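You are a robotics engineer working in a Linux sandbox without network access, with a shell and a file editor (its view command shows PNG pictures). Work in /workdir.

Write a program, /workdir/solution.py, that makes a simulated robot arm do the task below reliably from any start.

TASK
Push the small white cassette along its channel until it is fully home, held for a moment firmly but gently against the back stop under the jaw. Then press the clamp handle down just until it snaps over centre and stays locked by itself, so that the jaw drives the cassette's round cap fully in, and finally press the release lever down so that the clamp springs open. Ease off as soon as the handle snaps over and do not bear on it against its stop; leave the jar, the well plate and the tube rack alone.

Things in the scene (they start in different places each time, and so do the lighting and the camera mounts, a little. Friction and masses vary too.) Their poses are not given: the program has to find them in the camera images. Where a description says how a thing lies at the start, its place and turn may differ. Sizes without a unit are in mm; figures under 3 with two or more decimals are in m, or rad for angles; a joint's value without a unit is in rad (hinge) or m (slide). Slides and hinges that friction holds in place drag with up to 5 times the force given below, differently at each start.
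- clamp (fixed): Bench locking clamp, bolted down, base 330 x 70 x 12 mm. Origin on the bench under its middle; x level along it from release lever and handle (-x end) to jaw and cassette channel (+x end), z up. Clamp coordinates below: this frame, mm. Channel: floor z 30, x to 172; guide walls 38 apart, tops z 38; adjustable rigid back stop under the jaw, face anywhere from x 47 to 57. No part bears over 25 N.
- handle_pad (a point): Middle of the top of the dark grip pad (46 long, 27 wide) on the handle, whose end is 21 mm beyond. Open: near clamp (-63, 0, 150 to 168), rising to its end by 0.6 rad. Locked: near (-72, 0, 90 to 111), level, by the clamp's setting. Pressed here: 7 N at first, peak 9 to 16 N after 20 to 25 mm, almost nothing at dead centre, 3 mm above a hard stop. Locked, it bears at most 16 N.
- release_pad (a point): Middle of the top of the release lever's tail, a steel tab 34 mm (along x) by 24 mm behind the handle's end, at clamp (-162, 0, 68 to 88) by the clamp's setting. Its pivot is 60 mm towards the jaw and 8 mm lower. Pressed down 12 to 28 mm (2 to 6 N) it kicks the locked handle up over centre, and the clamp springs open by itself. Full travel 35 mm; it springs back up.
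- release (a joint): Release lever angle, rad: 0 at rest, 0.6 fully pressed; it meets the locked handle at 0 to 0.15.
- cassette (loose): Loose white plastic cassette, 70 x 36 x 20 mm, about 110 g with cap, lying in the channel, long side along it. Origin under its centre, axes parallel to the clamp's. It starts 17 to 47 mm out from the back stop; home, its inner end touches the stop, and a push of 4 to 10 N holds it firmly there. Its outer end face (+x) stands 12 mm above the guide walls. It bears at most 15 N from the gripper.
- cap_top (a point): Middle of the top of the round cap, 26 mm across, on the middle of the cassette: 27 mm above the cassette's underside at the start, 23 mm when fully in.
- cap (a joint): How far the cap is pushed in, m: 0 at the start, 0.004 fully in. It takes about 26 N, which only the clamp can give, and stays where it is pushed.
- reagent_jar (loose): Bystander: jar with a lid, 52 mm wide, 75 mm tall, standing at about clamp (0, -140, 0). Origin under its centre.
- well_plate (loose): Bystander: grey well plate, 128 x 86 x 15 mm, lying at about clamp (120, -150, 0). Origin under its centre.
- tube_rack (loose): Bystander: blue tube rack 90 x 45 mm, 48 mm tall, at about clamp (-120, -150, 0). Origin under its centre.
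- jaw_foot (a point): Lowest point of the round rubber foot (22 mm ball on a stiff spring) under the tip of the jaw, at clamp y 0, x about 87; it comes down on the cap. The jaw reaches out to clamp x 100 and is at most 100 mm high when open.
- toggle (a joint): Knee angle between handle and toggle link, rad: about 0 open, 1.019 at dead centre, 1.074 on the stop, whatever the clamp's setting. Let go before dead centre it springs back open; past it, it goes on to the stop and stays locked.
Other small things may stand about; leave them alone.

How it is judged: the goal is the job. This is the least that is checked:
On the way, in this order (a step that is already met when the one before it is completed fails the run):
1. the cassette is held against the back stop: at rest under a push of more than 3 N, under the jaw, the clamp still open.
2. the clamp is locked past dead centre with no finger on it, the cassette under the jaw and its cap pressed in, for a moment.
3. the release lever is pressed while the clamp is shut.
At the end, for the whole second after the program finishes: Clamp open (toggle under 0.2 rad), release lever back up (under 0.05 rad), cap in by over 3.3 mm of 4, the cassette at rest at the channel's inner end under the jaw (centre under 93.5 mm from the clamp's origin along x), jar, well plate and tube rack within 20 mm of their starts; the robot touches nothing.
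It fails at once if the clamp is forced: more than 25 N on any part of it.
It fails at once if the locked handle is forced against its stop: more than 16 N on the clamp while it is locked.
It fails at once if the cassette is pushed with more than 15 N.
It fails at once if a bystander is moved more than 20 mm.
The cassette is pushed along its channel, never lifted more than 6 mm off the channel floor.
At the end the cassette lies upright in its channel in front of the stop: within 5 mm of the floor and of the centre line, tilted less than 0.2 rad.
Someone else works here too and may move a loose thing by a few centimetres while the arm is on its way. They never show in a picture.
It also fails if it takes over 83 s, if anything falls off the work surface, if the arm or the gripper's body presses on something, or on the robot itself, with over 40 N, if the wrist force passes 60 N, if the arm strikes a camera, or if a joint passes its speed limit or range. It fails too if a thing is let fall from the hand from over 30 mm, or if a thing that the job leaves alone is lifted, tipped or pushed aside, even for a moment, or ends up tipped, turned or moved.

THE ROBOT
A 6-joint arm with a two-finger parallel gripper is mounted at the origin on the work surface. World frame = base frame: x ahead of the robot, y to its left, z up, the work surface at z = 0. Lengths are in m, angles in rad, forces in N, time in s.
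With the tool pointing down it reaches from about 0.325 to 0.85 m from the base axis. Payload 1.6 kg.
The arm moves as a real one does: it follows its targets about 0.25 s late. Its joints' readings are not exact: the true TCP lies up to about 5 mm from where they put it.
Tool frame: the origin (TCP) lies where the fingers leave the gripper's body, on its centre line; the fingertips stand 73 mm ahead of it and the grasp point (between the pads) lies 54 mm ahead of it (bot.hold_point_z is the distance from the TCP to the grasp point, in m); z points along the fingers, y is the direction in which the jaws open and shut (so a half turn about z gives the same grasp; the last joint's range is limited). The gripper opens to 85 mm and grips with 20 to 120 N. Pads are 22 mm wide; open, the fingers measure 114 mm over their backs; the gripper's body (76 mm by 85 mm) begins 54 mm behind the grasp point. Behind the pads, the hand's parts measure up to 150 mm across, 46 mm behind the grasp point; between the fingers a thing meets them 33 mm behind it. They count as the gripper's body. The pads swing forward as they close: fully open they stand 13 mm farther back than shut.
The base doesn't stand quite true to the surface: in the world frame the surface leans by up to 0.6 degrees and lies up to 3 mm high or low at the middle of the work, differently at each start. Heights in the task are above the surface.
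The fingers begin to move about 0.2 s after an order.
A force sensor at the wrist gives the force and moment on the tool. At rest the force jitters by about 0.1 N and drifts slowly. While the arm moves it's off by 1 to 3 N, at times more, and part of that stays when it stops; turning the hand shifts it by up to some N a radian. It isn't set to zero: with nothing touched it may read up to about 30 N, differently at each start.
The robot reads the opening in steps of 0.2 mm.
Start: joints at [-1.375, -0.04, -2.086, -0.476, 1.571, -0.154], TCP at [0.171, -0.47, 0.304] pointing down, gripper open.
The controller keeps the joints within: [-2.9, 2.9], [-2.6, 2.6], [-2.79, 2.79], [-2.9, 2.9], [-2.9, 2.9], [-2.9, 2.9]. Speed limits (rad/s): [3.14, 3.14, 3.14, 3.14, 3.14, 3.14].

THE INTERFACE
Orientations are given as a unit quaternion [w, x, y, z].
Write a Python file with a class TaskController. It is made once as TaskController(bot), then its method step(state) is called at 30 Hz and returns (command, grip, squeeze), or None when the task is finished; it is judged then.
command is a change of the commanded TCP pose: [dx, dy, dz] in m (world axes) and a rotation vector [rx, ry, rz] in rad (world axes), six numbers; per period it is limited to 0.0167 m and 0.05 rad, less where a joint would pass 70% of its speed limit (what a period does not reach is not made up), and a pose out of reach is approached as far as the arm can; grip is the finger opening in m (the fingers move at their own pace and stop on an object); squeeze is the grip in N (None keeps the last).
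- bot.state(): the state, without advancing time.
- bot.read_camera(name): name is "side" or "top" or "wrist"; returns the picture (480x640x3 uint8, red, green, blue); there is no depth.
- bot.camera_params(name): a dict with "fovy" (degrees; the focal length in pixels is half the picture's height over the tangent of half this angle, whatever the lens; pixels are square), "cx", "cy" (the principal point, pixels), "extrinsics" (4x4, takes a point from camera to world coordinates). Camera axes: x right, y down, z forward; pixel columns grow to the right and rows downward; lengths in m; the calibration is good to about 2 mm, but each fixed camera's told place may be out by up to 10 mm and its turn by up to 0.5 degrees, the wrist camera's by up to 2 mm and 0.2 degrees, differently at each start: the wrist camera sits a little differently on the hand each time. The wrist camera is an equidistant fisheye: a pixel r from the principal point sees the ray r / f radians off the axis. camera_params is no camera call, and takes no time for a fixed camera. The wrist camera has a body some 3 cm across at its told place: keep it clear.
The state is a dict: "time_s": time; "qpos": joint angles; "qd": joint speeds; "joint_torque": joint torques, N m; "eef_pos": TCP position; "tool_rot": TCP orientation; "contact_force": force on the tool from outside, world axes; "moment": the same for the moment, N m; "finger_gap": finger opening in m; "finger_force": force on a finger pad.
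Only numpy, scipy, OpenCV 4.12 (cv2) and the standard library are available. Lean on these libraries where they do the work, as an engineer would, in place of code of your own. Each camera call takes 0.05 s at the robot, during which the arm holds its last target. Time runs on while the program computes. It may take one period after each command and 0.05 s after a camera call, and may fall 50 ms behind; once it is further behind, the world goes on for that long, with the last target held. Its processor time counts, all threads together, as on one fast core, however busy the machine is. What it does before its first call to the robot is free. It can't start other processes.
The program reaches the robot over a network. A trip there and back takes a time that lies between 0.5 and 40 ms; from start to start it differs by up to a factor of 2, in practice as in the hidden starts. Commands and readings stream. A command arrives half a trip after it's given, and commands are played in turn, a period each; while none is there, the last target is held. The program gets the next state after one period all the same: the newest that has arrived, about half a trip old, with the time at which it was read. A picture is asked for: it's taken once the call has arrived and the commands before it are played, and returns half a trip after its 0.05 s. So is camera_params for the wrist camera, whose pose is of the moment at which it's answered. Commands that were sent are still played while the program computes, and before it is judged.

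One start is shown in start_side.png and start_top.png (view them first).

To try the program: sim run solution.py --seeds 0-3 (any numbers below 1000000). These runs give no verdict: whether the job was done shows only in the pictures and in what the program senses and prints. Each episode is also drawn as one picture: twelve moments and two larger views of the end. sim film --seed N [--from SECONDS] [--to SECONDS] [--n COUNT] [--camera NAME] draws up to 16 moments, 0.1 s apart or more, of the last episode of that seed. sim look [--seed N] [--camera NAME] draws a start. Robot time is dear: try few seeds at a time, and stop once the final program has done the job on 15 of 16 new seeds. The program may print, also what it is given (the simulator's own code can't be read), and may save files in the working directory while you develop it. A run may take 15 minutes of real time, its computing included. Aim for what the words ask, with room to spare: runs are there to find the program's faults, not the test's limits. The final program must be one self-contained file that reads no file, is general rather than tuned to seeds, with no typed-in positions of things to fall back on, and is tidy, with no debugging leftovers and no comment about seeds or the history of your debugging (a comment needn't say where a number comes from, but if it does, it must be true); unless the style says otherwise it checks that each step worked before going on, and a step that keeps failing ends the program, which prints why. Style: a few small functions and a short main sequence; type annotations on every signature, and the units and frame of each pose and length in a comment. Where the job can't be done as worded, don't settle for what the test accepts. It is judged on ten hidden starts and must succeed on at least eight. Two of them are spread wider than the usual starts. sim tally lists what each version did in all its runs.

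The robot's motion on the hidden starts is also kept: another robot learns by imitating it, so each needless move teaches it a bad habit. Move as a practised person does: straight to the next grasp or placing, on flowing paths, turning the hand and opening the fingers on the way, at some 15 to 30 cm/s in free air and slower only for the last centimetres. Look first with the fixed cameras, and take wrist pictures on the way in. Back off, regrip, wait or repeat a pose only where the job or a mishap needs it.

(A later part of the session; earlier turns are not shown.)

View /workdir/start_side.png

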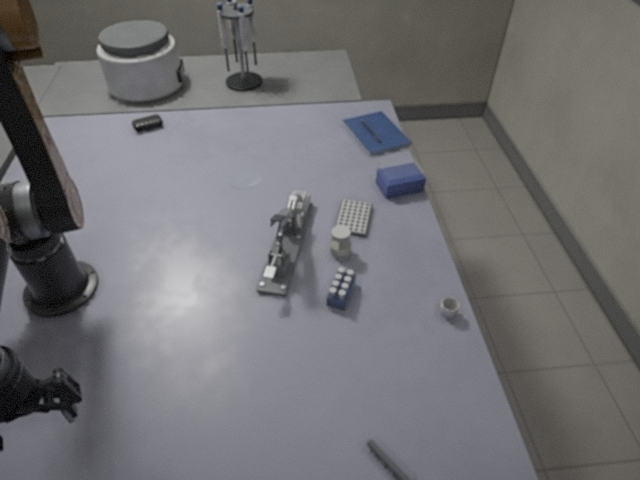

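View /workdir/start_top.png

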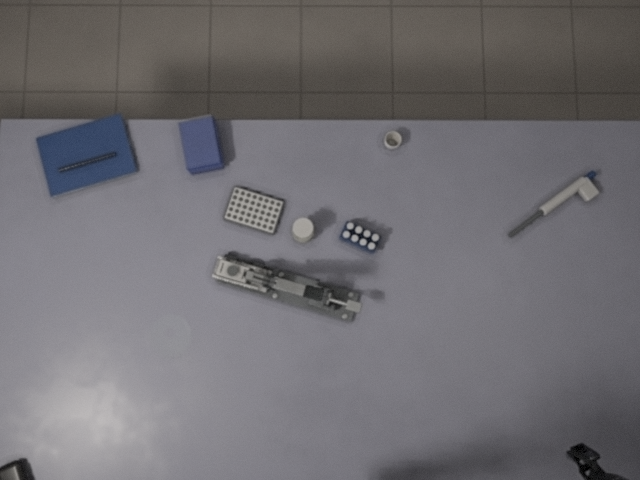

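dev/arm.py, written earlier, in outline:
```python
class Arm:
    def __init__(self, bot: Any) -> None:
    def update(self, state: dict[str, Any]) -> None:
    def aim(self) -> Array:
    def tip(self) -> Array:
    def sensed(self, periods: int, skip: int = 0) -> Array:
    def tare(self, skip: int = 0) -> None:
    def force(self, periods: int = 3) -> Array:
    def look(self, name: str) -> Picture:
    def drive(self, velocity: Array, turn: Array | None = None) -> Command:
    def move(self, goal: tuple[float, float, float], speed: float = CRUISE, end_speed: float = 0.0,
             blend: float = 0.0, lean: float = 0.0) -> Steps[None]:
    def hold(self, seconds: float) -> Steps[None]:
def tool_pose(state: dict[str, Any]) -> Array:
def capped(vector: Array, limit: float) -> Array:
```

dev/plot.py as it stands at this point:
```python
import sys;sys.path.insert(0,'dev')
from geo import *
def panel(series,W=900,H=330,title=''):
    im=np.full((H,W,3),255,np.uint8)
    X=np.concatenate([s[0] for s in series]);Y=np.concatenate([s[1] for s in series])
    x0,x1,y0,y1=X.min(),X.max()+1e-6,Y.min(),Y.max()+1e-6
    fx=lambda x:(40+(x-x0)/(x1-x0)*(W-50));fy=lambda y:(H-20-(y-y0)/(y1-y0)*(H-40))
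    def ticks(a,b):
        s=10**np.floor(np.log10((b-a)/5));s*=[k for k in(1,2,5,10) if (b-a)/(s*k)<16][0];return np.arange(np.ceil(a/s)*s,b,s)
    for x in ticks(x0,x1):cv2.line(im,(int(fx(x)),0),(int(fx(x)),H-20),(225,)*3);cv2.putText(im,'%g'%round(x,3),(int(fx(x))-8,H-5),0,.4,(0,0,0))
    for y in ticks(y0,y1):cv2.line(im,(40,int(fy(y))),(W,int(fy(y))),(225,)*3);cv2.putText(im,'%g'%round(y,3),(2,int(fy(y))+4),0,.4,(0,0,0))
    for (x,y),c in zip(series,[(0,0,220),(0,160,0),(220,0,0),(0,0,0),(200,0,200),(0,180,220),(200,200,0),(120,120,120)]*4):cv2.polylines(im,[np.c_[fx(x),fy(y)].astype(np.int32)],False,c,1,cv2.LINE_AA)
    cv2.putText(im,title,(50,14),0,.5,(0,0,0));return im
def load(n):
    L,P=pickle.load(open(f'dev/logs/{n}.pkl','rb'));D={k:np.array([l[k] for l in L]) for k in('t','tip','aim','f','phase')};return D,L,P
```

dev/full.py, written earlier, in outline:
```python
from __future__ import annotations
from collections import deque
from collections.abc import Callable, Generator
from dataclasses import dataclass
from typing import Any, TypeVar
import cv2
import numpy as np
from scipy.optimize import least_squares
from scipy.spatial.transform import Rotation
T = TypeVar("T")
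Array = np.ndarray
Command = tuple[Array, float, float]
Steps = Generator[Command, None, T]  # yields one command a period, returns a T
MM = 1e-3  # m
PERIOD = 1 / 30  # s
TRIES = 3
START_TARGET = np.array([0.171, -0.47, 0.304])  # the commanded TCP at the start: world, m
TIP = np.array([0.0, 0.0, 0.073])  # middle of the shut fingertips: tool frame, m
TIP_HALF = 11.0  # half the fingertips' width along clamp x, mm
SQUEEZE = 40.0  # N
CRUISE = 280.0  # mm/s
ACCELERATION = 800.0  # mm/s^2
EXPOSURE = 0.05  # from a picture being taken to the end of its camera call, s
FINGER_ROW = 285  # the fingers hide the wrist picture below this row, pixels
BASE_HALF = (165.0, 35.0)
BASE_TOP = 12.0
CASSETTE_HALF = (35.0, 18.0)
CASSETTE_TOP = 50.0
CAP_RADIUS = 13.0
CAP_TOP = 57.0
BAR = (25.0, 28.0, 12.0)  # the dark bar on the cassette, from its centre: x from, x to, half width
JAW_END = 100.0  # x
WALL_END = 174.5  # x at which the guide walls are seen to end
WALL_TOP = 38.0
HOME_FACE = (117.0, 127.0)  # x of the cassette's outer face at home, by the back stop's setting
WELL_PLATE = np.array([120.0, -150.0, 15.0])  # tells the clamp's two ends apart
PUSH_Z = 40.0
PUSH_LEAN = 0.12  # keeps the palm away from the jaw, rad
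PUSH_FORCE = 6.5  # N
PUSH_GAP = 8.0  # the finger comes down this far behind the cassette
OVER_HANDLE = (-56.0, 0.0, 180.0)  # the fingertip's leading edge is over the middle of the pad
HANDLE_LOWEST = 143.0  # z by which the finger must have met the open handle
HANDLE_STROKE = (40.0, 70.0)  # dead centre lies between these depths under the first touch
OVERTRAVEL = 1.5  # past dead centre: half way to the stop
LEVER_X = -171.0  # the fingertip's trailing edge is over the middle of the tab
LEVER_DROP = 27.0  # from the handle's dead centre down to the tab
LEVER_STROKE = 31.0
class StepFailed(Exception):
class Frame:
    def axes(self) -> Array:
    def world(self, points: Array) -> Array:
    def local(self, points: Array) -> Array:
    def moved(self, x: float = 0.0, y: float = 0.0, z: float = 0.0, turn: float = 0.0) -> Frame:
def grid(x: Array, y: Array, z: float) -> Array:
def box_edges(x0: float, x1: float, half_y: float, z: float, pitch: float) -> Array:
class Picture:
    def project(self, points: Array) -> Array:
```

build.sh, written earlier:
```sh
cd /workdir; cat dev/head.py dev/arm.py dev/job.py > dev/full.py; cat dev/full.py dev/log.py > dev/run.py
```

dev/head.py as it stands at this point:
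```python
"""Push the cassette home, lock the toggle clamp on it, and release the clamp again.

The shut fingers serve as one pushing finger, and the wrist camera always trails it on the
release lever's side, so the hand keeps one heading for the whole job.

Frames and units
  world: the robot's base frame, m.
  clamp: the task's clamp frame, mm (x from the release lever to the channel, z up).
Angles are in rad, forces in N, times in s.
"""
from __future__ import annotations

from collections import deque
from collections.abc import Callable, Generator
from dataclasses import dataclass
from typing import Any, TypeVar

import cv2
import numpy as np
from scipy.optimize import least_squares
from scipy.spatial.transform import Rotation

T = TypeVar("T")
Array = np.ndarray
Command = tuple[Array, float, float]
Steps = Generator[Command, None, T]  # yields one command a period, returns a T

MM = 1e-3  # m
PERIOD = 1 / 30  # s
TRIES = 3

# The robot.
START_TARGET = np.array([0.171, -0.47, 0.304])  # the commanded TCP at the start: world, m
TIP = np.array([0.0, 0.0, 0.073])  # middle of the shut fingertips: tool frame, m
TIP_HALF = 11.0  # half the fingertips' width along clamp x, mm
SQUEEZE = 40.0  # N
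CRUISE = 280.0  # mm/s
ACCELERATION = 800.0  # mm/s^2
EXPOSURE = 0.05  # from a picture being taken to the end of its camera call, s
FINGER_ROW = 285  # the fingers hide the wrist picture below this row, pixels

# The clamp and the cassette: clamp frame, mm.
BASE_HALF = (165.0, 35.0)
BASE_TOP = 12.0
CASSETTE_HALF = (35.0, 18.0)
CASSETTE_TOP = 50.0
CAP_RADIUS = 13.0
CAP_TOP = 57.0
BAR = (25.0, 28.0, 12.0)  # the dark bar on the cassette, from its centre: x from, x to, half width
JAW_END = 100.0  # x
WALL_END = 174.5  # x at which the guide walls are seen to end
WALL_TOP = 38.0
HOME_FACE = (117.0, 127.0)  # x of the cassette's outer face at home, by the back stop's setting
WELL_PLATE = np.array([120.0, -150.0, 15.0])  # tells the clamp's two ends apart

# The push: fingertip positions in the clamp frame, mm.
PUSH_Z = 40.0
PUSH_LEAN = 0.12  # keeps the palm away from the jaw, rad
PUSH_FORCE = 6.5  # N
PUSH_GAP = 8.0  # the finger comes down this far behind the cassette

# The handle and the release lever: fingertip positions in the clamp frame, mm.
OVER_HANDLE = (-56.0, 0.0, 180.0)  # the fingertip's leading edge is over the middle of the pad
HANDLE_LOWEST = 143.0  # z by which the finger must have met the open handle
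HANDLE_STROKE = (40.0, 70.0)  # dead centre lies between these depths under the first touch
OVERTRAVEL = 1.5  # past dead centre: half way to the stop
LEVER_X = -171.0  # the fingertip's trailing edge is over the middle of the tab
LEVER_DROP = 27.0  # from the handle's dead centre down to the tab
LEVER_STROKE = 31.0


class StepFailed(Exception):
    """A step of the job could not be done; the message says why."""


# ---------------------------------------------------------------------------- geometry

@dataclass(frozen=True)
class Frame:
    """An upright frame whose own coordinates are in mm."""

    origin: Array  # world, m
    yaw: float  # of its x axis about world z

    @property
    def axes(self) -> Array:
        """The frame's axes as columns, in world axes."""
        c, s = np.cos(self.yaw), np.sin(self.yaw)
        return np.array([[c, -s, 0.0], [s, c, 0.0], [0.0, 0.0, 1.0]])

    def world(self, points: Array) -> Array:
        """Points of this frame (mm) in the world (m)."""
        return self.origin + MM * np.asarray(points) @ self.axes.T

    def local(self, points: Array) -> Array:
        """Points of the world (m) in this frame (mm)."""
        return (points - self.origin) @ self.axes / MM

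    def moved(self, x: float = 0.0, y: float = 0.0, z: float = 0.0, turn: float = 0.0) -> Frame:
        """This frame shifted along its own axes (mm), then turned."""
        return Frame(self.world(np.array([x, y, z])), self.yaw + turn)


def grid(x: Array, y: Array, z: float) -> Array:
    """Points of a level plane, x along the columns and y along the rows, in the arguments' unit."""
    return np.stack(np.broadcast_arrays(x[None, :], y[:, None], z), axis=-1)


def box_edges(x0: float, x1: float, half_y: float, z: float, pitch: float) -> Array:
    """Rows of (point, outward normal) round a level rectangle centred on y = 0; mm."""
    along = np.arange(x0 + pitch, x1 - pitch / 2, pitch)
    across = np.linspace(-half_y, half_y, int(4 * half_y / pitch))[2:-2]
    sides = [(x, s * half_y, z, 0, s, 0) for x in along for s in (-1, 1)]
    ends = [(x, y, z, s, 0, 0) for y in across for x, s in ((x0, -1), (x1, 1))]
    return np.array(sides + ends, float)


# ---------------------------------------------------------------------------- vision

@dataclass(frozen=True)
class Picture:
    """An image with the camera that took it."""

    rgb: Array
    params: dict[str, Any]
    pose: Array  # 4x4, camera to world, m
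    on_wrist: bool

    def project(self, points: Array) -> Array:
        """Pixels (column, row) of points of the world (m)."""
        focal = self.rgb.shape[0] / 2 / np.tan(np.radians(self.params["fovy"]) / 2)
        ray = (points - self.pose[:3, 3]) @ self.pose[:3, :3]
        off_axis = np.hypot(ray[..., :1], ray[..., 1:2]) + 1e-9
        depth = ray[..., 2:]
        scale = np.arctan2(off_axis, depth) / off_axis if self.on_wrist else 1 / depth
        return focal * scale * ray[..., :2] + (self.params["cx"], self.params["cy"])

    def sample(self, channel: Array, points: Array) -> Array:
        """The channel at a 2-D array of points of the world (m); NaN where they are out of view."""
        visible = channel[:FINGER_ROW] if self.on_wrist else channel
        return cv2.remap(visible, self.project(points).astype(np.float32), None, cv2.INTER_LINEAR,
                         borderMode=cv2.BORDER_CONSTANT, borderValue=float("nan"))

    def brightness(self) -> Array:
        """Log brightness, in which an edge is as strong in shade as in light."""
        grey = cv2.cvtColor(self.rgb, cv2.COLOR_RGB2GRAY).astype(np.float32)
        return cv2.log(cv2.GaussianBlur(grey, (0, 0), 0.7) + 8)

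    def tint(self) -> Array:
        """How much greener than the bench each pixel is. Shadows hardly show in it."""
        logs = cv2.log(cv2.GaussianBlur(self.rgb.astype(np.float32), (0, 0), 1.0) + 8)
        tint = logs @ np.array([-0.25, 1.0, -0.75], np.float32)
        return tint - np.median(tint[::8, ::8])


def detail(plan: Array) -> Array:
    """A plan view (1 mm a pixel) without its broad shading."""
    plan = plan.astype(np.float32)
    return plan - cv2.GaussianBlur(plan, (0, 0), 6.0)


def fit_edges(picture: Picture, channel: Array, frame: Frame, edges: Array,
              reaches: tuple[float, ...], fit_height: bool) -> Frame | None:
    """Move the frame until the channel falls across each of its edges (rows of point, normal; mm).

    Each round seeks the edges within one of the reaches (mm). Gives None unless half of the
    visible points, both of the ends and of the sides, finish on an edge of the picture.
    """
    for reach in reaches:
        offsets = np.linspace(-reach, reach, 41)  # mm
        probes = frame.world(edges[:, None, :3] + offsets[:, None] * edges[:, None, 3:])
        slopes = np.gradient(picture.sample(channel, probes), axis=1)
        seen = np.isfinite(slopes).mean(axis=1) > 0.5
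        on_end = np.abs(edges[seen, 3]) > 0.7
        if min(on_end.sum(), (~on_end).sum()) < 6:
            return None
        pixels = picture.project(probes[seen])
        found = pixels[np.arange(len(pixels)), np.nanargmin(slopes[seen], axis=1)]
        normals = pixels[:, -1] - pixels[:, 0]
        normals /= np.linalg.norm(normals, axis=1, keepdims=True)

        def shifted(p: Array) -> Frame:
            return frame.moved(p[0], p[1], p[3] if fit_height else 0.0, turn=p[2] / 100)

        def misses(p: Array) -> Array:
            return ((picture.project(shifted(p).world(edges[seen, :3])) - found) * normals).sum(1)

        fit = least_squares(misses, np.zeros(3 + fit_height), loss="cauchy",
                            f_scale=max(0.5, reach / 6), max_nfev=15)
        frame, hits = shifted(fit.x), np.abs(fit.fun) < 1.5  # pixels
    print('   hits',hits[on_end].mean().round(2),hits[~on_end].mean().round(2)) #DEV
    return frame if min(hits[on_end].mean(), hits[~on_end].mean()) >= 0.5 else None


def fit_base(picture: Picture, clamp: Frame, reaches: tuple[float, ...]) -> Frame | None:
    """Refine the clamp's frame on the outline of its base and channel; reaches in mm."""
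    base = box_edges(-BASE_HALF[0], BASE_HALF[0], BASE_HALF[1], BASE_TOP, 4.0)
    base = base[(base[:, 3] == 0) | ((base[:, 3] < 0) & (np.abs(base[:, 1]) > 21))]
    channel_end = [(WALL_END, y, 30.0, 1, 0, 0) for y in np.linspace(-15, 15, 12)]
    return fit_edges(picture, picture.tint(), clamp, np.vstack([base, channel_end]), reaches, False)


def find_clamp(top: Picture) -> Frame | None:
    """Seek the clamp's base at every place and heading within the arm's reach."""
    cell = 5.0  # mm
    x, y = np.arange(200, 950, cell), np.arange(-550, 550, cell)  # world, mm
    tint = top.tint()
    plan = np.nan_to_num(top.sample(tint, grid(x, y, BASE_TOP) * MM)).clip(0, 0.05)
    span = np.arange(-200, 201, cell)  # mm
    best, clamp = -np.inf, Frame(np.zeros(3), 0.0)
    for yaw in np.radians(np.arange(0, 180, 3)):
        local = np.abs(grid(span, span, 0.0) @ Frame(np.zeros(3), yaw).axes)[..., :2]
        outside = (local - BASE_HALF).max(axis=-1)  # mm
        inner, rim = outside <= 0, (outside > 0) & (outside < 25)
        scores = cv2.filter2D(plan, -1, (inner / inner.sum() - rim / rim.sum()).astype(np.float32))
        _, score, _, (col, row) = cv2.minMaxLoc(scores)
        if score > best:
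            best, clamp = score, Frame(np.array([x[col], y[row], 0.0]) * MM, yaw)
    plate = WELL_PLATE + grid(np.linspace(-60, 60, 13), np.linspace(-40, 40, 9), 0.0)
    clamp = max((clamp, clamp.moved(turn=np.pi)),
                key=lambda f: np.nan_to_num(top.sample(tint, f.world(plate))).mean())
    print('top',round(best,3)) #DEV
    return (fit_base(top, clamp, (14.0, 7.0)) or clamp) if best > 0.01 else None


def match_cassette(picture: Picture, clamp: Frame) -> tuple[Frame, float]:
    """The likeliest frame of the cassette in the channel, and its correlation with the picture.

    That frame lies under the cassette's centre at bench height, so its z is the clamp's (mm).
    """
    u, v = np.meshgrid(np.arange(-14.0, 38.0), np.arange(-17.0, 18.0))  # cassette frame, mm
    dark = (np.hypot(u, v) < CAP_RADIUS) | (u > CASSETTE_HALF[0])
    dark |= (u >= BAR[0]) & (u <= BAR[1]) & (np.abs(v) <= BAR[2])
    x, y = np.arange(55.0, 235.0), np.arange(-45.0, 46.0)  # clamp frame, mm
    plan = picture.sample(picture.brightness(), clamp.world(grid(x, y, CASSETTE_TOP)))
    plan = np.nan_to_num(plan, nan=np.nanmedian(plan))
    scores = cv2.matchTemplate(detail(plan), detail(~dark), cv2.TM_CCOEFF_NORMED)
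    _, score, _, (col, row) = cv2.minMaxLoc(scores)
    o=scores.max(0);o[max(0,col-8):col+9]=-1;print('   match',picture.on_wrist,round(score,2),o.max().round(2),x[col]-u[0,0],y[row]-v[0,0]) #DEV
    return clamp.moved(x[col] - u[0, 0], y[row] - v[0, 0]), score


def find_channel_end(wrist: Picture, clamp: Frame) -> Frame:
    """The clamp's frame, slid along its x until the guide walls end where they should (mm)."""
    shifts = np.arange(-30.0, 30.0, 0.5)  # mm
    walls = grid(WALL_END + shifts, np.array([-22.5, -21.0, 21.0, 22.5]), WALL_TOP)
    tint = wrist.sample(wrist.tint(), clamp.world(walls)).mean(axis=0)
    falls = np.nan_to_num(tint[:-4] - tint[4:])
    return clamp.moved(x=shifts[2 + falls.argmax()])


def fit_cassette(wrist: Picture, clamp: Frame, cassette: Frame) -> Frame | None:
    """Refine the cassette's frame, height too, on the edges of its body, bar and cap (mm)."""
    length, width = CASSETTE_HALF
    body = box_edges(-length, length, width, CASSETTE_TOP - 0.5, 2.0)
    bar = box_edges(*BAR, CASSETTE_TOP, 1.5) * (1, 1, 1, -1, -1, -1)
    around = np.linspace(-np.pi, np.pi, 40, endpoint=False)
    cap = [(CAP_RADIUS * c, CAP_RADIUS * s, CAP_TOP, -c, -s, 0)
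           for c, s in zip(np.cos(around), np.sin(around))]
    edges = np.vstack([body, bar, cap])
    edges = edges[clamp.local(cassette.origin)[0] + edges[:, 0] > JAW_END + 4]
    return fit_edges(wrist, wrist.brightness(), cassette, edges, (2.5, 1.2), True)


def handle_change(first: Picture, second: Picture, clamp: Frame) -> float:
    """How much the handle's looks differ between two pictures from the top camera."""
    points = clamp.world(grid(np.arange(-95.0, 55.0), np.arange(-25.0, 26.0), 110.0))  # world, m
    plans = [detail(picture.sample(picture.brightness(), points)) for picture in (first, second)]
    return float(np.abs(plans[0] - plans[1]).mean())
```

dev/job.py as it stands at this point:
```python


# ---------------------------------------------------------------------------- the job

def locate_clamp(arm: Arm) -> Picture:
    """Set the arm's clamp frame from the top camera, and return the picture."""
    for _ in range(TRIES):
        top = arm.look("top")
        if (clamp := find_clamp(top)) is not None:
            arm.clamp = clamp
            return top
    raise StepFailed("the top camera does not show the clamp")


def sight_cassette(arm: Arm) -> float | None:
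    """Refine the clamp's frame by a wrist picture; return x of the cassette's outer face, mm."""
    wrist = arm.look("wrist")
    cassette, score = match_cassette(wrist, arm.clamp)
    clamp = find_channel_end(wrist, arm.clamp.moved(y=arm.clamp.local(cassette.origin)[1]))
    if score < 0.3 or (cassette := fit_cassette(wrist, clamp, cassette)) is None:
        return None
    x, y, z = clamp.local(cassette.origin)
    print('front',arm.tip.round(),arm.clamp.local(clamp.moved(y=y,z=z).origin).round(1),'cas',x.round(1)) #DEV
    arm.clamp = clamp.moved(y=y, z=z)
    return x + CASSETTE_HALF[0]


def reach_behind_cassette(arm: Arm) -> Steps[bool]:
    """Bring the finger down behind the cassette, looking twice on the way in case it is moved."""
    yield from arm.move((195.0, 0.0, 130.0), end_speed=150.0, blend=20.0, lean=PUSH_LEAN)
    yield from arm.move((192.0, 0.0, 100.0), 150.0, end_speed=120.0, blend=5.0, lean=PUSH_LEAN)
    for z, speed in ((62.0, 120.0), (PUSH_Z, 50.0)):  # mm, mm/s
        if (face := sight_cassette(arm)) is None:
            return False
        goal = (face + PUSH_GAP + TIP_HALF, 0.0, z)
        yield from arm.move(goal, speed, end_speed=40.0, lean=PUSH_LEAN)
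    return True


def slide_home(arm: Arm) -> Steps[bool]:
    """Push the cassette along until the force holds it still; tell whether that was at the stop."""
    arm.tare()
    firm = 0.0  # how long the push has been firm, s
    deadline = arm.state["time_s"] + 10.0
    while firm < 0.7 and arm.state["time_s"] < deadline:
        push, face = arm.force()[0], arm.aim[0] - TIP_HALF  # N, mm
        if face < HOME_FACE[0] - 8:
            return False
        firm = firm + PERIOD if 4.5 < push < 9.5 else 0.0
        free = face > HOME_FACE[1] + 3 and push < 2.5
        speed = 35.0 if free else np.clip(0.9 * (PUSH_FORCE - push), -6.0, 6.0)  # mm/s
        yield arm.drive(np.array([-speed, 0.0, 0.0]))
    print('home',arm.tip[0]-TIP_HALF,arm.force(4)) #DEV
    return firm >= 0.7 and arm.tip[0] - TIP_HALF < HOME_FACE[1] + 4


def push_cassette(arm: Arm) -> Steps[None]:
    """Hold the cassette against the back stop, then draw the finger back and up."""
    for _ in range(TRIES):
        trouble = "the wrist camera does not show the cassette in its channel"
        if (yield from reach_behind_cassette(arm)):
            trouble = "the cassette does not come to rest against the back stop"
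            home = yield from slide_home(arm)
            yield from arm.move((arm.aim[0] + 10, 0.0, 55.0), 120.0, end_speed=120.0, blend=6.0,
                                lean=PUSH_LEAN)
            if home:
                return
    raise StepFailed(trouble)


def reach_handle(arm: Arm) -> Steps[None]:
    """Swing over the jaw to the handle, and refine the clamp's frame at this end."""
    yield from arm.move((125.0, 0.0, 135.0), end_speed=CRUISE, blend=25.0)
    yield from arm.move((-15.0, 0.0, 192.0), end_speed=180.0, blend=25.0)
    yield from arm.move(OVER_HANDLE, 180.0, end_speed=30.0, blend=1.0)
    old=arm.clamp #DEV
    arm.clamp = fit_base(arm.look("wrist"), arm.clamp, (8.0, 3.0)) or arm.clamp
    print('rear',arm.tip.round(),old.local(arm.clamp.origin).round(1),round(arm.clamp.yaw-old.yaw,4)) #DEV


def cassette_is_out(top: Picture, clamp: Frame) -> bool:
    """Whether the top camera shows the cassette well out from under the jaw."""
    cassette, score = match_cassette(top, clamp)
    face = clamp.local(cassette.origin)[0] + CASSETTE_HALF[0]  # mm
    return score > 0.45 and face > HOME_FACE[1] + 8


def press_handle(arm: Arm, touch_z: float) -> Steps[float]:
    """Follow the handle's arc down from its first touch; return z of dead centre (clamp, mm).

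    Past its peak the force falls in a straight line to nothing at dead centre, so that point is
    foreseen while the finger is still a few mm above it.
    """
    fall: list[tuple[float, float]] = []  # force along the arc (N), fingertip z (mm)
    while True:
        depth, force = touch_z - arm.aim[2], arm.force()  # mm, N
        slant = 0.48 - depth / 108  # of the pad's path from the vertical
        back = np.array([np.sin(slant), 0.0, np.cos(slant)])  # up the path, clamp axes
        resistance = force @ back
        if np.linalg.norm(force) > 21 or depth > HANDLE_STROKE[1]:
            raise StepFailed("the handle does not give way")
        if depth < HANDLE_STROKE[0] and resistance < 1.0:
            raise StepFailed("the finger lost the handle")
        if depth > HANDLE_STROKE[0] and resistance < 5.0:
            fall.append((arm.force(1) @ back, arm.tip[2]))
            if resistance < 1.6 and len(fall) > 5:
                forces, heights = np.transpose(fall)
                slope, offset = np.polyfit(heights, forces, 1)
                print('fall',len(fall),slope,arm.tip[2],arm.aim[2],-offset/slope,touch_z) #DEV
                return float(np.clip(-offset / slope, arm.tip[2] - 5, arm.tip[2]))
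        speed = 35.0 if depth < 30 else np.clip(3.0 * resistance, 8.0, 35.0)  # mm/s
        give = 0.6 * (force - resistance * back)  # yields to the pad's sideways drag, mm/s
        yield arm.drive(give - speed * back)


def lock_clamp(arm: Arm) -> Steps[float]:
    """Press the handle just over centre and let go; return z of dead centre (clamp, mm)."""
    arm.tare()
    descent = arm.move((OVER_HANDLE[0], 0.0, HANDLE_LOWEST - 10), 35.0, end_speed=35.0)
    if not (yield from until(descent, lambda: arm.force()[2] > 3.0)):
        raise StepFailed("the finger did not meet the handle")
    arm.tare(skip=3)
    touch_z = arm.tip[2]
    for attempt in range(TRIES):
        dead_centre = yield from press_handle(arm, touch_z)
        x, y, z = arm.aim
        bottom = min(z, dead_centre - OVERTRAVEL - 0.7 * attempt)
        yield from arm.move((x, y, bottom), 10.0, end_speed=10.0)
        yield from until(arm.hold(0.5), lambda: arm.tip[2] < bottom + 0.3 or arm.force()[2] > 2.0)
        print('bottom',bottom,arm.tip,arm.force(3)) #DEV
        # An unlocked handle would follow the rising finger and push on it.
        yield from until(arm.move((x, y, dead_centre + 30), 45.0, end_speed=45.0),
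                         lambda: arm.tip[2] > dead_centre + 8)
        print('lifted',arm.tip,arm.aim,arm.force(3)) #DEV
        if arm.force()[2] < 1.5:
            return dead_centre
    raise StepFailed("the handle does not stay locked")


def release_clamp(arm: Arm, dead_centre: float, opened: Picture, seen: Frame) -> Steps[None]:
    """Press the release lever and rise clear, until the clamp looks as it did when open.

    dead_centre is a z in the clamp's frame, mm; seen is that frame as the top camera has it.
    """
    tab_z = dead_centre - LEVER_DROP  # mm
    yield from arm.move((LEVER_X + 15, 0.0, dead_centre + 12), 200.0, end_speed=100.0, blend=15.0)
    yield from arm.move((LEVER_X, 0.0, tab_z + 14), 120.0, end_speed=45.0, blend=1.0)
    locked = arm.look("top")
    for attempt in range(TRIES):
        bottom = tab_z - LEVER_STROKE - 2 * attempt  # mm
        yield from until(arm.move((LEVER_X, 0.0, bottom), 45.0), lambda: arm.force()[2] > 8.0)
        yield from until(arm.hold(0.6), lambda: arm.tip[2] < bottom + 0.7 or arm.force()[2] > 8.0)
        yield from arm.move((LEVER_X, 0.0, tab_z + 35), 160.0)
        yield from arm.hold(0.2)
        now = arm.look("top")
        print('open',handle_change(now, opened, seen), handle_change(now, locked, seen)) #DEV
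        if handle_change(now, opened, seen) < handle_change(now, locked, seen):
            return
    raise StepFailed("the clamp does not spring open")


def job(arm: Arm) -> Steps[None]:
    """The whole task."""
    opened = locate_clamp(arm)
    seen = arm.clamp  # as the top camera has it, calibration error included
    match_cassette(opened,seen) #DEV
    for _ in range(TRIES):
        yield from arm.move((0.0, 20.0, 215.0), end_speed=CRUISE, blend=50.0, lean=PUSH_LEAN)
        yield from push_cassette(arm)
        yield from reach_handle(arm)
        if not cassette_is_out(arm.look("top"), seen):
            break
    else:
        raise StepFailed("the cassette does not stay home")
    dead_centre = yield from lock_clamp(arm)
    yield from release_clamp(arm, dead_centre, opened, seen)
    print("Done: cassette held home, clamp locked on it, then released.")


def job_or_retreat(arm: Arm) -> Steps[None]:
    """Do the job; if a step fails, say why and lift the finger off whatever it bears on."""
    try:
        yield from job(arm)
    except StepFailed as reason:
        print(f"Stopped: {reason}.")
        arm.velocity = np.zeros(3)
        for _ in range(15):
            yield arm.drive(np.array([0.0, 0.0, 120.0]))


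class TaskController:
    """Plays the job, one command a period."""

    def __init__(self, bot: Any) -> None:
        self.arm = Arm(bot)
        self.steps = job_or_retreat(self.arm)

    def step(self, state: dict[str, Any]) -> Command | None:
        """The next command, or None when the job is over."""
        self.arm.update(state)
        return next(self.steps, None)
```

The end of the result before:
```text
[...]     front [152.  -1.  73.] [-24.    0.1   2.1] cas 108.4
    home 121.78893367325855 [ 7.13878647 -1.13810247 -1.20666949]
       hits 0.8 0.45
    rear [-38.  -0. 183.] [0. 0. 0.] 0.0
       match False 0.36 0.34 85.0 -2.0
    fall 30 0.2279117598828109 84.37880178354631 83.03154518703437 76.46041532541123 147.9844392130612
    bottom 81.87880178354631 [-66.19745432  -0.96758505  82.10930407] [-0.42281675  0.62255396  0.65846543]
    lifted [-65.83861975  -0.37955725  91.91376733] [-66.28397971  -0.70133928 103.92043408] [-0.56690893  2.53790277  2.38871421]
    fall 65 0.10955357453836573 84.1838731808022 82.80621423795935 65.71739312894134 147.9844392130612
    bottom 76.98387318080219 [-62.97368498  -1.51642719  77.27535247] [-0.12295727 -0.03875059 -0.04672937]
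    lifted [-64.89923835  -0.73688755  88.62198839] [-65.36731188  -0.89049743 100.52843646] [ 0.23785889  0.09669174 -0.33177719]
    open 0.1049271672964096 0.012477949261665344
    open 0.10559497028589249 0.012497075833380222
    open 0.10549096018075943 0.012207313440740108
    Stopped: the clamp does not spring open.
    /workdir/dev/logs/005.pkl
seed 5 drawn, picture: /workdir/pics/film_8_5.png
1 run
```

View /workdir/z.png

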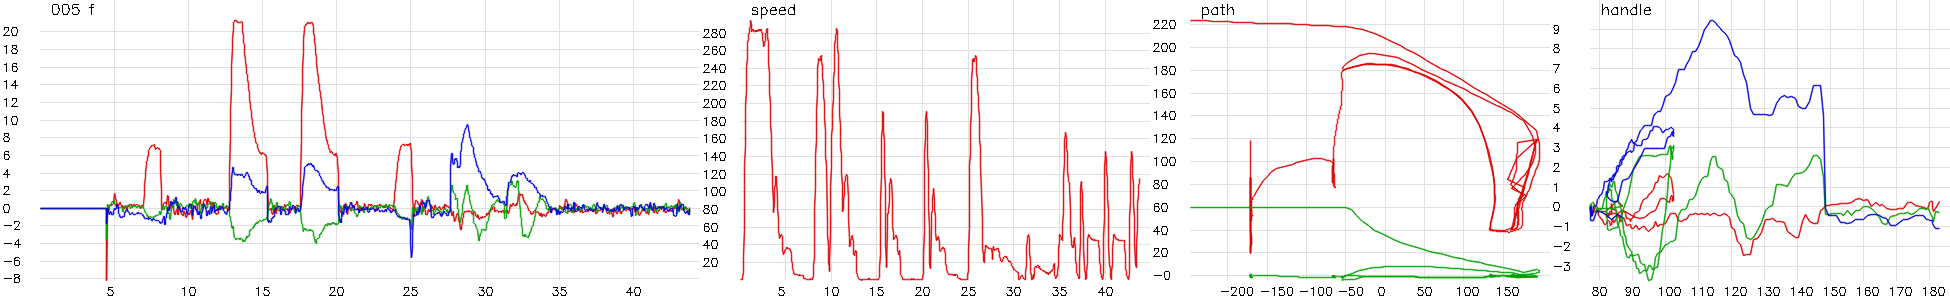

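```bash
cd /workdir; python3 - <<'E'
s=open('dev/head.py').read()
s=s.replace('''              reaches: tuple[float, ...], fit_height: bool) -> Frame | None:''','''              reaches: tuple[float, ...], contrast: float, fit_height: bool) -> Frame | None:''')
s=s.replace('''    visible points, both of the ends and of the sides, finish on an edge of the picture.''','''    visible points, both of the ends and of the sides, finish on a fall of at least the contrast.''')
s=s.replace('''        slopes = np.gradient(picture.sample(channel, probes), axis=1)
''','''        slopes = np.gradient(picture.sample(channel, probes), axis=1)
''')
s=s.replace('''        frame, hits = shifted(fit.x), np.abs(fit.fun) < 1.5  # pixels
''','''        frame = shifted(fit.x)
    hits = (np.abs(fit.fun) < 1.5) & (-np.nansum(slopes[seen], axis=1) > contrast)
    print('   falls',np.percentile(-np.nansum(slopes[seen], axis=1)[on_end],[25,50]).round(3),np.percentile(-np.nansum(slopes[seen], axis=1)[~on_end],[25,50]).round(3),end='') #DEV
''')
s=s.replace("return fit_edges(picture, picture.tint(), clamp, np.vstack([base, channel_end]), reaches, False)","edges = np.vstack([base, channel_end])\n    return fit_edges(picture, picture.tint(), clamp, edges, reaches, MIN_TINT, fit_height=False)")
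s=s.replace("return fit_edges(wrist, wrist.brightness(), cassette, edges, (2.5, 1.2), True)","return fit_edges(wrist, wrist.brightness(), cassette, edges, (2.5, 1.2), 0.03, fit_height=True)")
s=s.replace("if best > 0.01 else None","if best > MIN_TINT else None")
s=s.replace("TRIES = 3\n","TRIES = 3\nMIN_TINT = 0.008  # the clamp is at least this much greener than the bench, see Picture.tint\n")
s=s.replace("def find_channel_end(wrist: Picture, clamp: Frame) -> Frame:","def find_channel_end(wrist: Picture, clamp: Frame) -> Frame | None:")
s=s.replace('''    return clamp.moved(x=shifts[2 + falls.argmax()])''','''    print('   end',falls.max().round(3),shifts[2 + falls.argmax()],shifts[np.isfinite(tint)].max()) #DEV
    return clamp.moved(x=shifts[2 + falls.argmax()]) if falls.max() > MIN_TINT else None''')
s=s.replace("WELL_PLATE = np","HEIGHT_ERROR = 11.0  # the bench and the arm's readings are together off by less than this\nWELL_PLATE = np")
open('dev/head.py','w').write(s)

s=open('dev/job.py').read()
a=s.index('def sight_cassette');b=s.index('def slide_home')
s=s[:a]+'''def sight_cassette(arm: Arm, with_channel_end: bool) -> float | None:
    """Refine the clamp's frame by a wrist picture; return x of the cassette's outer face, mm.

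    The cassette gives the frame's y and z; the channel's end, seen only from above it, gives x.
    """
    wrist = arm.look("wrist")
    cassette, score = match_cassette(wrist, arm.clamp)
    clamp = arm.clamp.moved(y=arm.clamp.local(cassette.origin)[1])
    if score < 0.3 or (with_channel_end and (clamp := find_channel_end(wrist, clamp)) is None):
        return None
    cassette = fit_cassette(wrist, clamp, cassette)
    if cassette is None or abs(cassette.origin[2]) > HEIGHT_ERROR * MM:
        return None
    x, y, z = clamp.local(cassette.origin)
    print('front',arm.tip.round(),arm.clamp.local(clamp.moved(y=y,z=z).origin).round(1),'cas',x.round(1)) #DEV
    arm.clamp = clamp.moved(y=y, z=z)
    return x + CASSETTE_HALF[0]


def reach_behind_cassette(arm: Arm) -> Steps[bool]:
    """Bring the finger down behind the cassette, looking twice on the way in case it is moved."""
    yield from arm.move((198.0, 0.0, 130.0), end_speed=150.0, blend=20.0, lean=PUSH_LEAN)
    yield from arm.move((196.0, 0.0, 100.0), 150.0, end_speed=120.0, blend=5.0, lean=PUSH_LEAN)
    for high, z, speed in ((True, 62.0, 120.0), (False, PUSH_Z, 50.0)):  # z in mm, speed in mm/s
        if (face := sight_cassette(arm, with_channel_end=high)) is None:
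            return False
        goal = (face + PUSH_GAP + TIP_HALF, 0.0, z)
        yield from arm.move(goal, speed, end_speed=40.0, lean=PUSH_LEAN)
    return True


'''+s[b:]
s=s.replace('''        free = face > HOME_FACE[1] + 3 and push < 2.5
        speed = 35.0 if free else np.clip(0.9 * (PUSH_FORCE - push), -6.0, 6.0)  # mm/s
''','''        speed = np.clip(0.9 * (PUSH_FORCE - push), -6.0, 6.0)  # mm/s
        lead = arm.tip[0] - arm.aim[0]  # how far the target runs ahead of the finger, mm
        if arm.force(1)[0] > 3.0 and lead > 4.5:  # met something early: take the lead back
            speed = (2.0 - lead) / PERIOD
        elif face > HOME_FACE[1] + 3 and push < 2.5:
            speed = 30.0
''')
s=s.replace('''    fall: list[tuple[float, float]] = []  # force along the arc (N), fingertip z (mm)''','''    fall = deque(maxlen=18)  # force along the arc (N), fingertip z (mm)''')
s=s.replace('''            if resistance < 1.6 and len(fall) > 5:
                forces, heights = np.transpose(fall)
                slope, offset = np.polyfit(heights, forces, 1)
                print('fall',len(fall),slope,arm.tip[2],arm.aim[2],-offset/slope,touch_z) #DEV
                return float(np.clip(-offset / slope, arm.tip[2] - 5, arm.tip[2]))
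''','''            if resistance < 1.6 and len(fall) > 5:
                forces, heights = np.transpose(fall)
                slope = np.clip(np.polyfit(heights, forces, 1)[0], 0.3, 0.7)  # N/mm
                print('fall',len(fall),slope.round(2),arm.tip[2].round(1),arm.aim[2].round(1),(heights.mean() - forces.mean() / slope).round(1),touch_z.round(1)) #DEV
                return float(heights.mean() - forces.mean() / slope)
''')
open('dev/job.py','w').write(s)
E
sh dev/build.sh
cat > dev/t4.py <<'E'
import sys,glob;sys.path.insert(0,'dev')
from plot import *
from full import *
class A: tip=np.zeros(3)
for n in sys.argv[1:]:
    D,L,P=load(n);print('==',n)
    pic=[Picture(p['rgb'],p['params'],p['pose'],p['name']=='wrist') for p in P]
    a=A();a.clamp=find_clamp(pic[0])
    W=[q for q in pic if q.on_wrist]
    for i,w in enumerate(W[:2]):
        a.look=lambda n:w;sight_cassette(a,i==0)
    c2=a.clamp
    w=W[4] if int(n)<3 else W[2]
    c3=fit_base(w,c2,(8,3));print('rear',c3 and (c2.local(c3.origin),c3.yaw-c2.yaw))
    if n=='005':
      for w in W[3:9]:
        a.clamp=c2;a.look=lambda n:w;sight_cassette(a,False)
E
python3 dev/t4.py 000 001 002 003 004 005
```

```text
== 000
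top 0.038
   falls [0.036 0.046] [0.04  0.043]   hits 1.0 0.99
   match True 0.61 0.35 118.0 5.0
   end 0.029 -4.0 11.0
   falls [0.39  0.507] [0.302 0.339]   hits 0.8 0.94
front [0. 0. 0.] [-4.   3.9  2.1] cas 122.0
   match True 0.69 0.32 122.0 0.0
   falls [0.328 0.485] [0.251 0.32 ]   hits 0.81 0.97
front [0. 0. 0.] [-0.  -0.3  1.8] cas 121.8
   falls [0.046 0.048] [0.044 0.046]   hits 1.0 0.75
rear (array([-1.35  , -0.2072,  0.    ]), np.float64(-0.001435787735186933))
== 001
top 0.034
   falls [0.028 0.062] [0.027 0.032]   hits 0.77 0.71
   match True 0.55 0.27 110.0 -4.0
   end 0.035 -18.0 14.0
   falls [0.273 0.362] [0.206 0.345]   hits 0.88 0.87
front [0. 0. 0.] [-18.   -3.9   1.4] cas 127.8
   match True 0.55 0.32 127.0 -1.0
   falls [0.259 0.362] [0.191 0.355]   hits 0.93 0.71
front [0. 0. 0.] [ 0.  -0.2 -1.6] cas 127.2
   falls [0.021 0.022] [0.023 0.025]   hits 1.0 0.8
rear (array([0.2752, 0.0287, 0.    ]), np.float64(-0.002442317421122553))
== 002
top 0.039
   falls [0.041 0.043] [0.045 0.048]   hits 0.95 0.99
   match True 0.59 0.26 109.0 8.0
   end 0.031 -5.5 10.5
   falls [0.534 0.554] [0.407 0.454]   hits 0.92 0.97
front [0. 0. 0.] [-5.5  7.4  1.1] cas 114.1
   match True 0.64 0.26 114.0 0.0
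   falls [0.361 0.573] [0.307 0.448]   hits 0.86 0.91
front [0. 0. 0.] [ 0.  -0.4 -0.6] cas 113.5
   falls [0.052 0.053] [0.04  0.052]   hits 1.0 0.66
rear (array([-2.6543,  1.482 ,  0.    ]), np.float64(-0.005066168381450797))
== 003
top 0.028
   falls [0.03  0.038] [0.027 0.031]   hits 0.86 0.88
   match True 0.68 0.35 128.0 -10.0
   end 0.025 1.5 21.5
   falls [0.494 0.517] [0.284 0.353]   hits 0.9 0.96
front [0. 0. 0.] [  1.5 -10.3   0.8] cas 126.4
   match True 0.68 0.28 126.0 0.0
   falls [0.329 0.491] [0.163 0.251]   hits 0.96 0.95
front [0. 0. 0.] [ 0.  -0.3 -1.5] cas 125.8
   falls [0.043 0.045] [0.032 0.037]   hits 1.0 0.77
rear (array([-3.1115,  1.341 ,  0.    ]), np.float64(-0.00700981185666083))
== 004
top 0.033
   falls [0.034 0.045] [0.032 0.037]   hits 1.0 0.9
   match True 0.61 0.35 125.0 -1.0
   end 0.029 5.0 19.0
   falls [0.425 0.468] [0.297 0.357]   hits 0.88 0.96
front [0. 0. 0.] [ 5.  -1.  -2.5] cas 120.4
   match True 0.64 0.3 120.0 1.0
   falls [0.35  0.454] [0.142 0.378]   hits 0.95 0.94
front [0. 0. 0.] [-0.   0.1 -0.5] cas 120.0
   falls [0.042 0.044] [0.028 0.04 ]   hits 1.0 0.55
rear (array([-1.5559,  1.2075,  0.    ]), np.float64(-0.010552193671629073))
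== 005
top 0.023
   falls [0.017 0.045] [0.018 0.023]   hits 0.91 0.73
   match True 0.53 0.32 113.0 -5.0
   end 0.031 -6.0 20.5
   falls [0.467 0.507] [0.364 0.495]   hits 0.92 0.89
front [0. 0. 0.] [-6.  -4.5 -0.6] cas 119.1
   match True 0.62 0.29 118.0 0.0
   falls [0.454 0.474] [0.341 0.441]   hits 0.88 0.88
front [0. 0. 0.] [-0.  -0.2 -0.3] cas 118.2
   falls [0.026 0.026] [0.022 0.025]   hits 1.0 0.62
rear (array([-0.9847,  2.7343,  0.    ]), np.float64(-0.01390943339924089))
   match True 0.55 0.35 86.0 1.0
   falls [0.388 0.536] [0.784 0.851]   hits 0.66 0.94
front [0. 0. 0.] [0.  1.1 1.3] cas 85.9
   match True 0.51 0.31 86.0 1.0
   falls [0.447 0.468] [0.046 0.385]   hits 0.99 0.5
front [0. 0. 0.] [0.  0.8 8. ] cas 85.7
   match True 0.58 0.35 86.0 1.0
   falls [0.508 0.522] [0.59  0.811]   hits 1.0 0.83
front [0. 0. 0.] [0.  0.5 6.4] cas 85.7
   match True 0.52 0.35 85.0 1.0
   falls [0.456 0.475] [0.45 0.71]   hits 1.0 0.94
front [0. 0. 0.] [-0.   0.9  2.2] cas 85.1
   match True 0.58 0.36 86.0 1.0
   falls [0.485 0.524] [-0.184  0.387]   hits 0.99 0.56
front [0. 0. 0.] [0.  0.8 6.8] cas 85.7
   match True 0.58 0.38 85.0 1.0
   falls [0.453 0.481] [0.523 0.68 ]   hits 1.0 0.89
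front [0. 0. 0.] [-0.   0.7  3.3] cas 84.9
```

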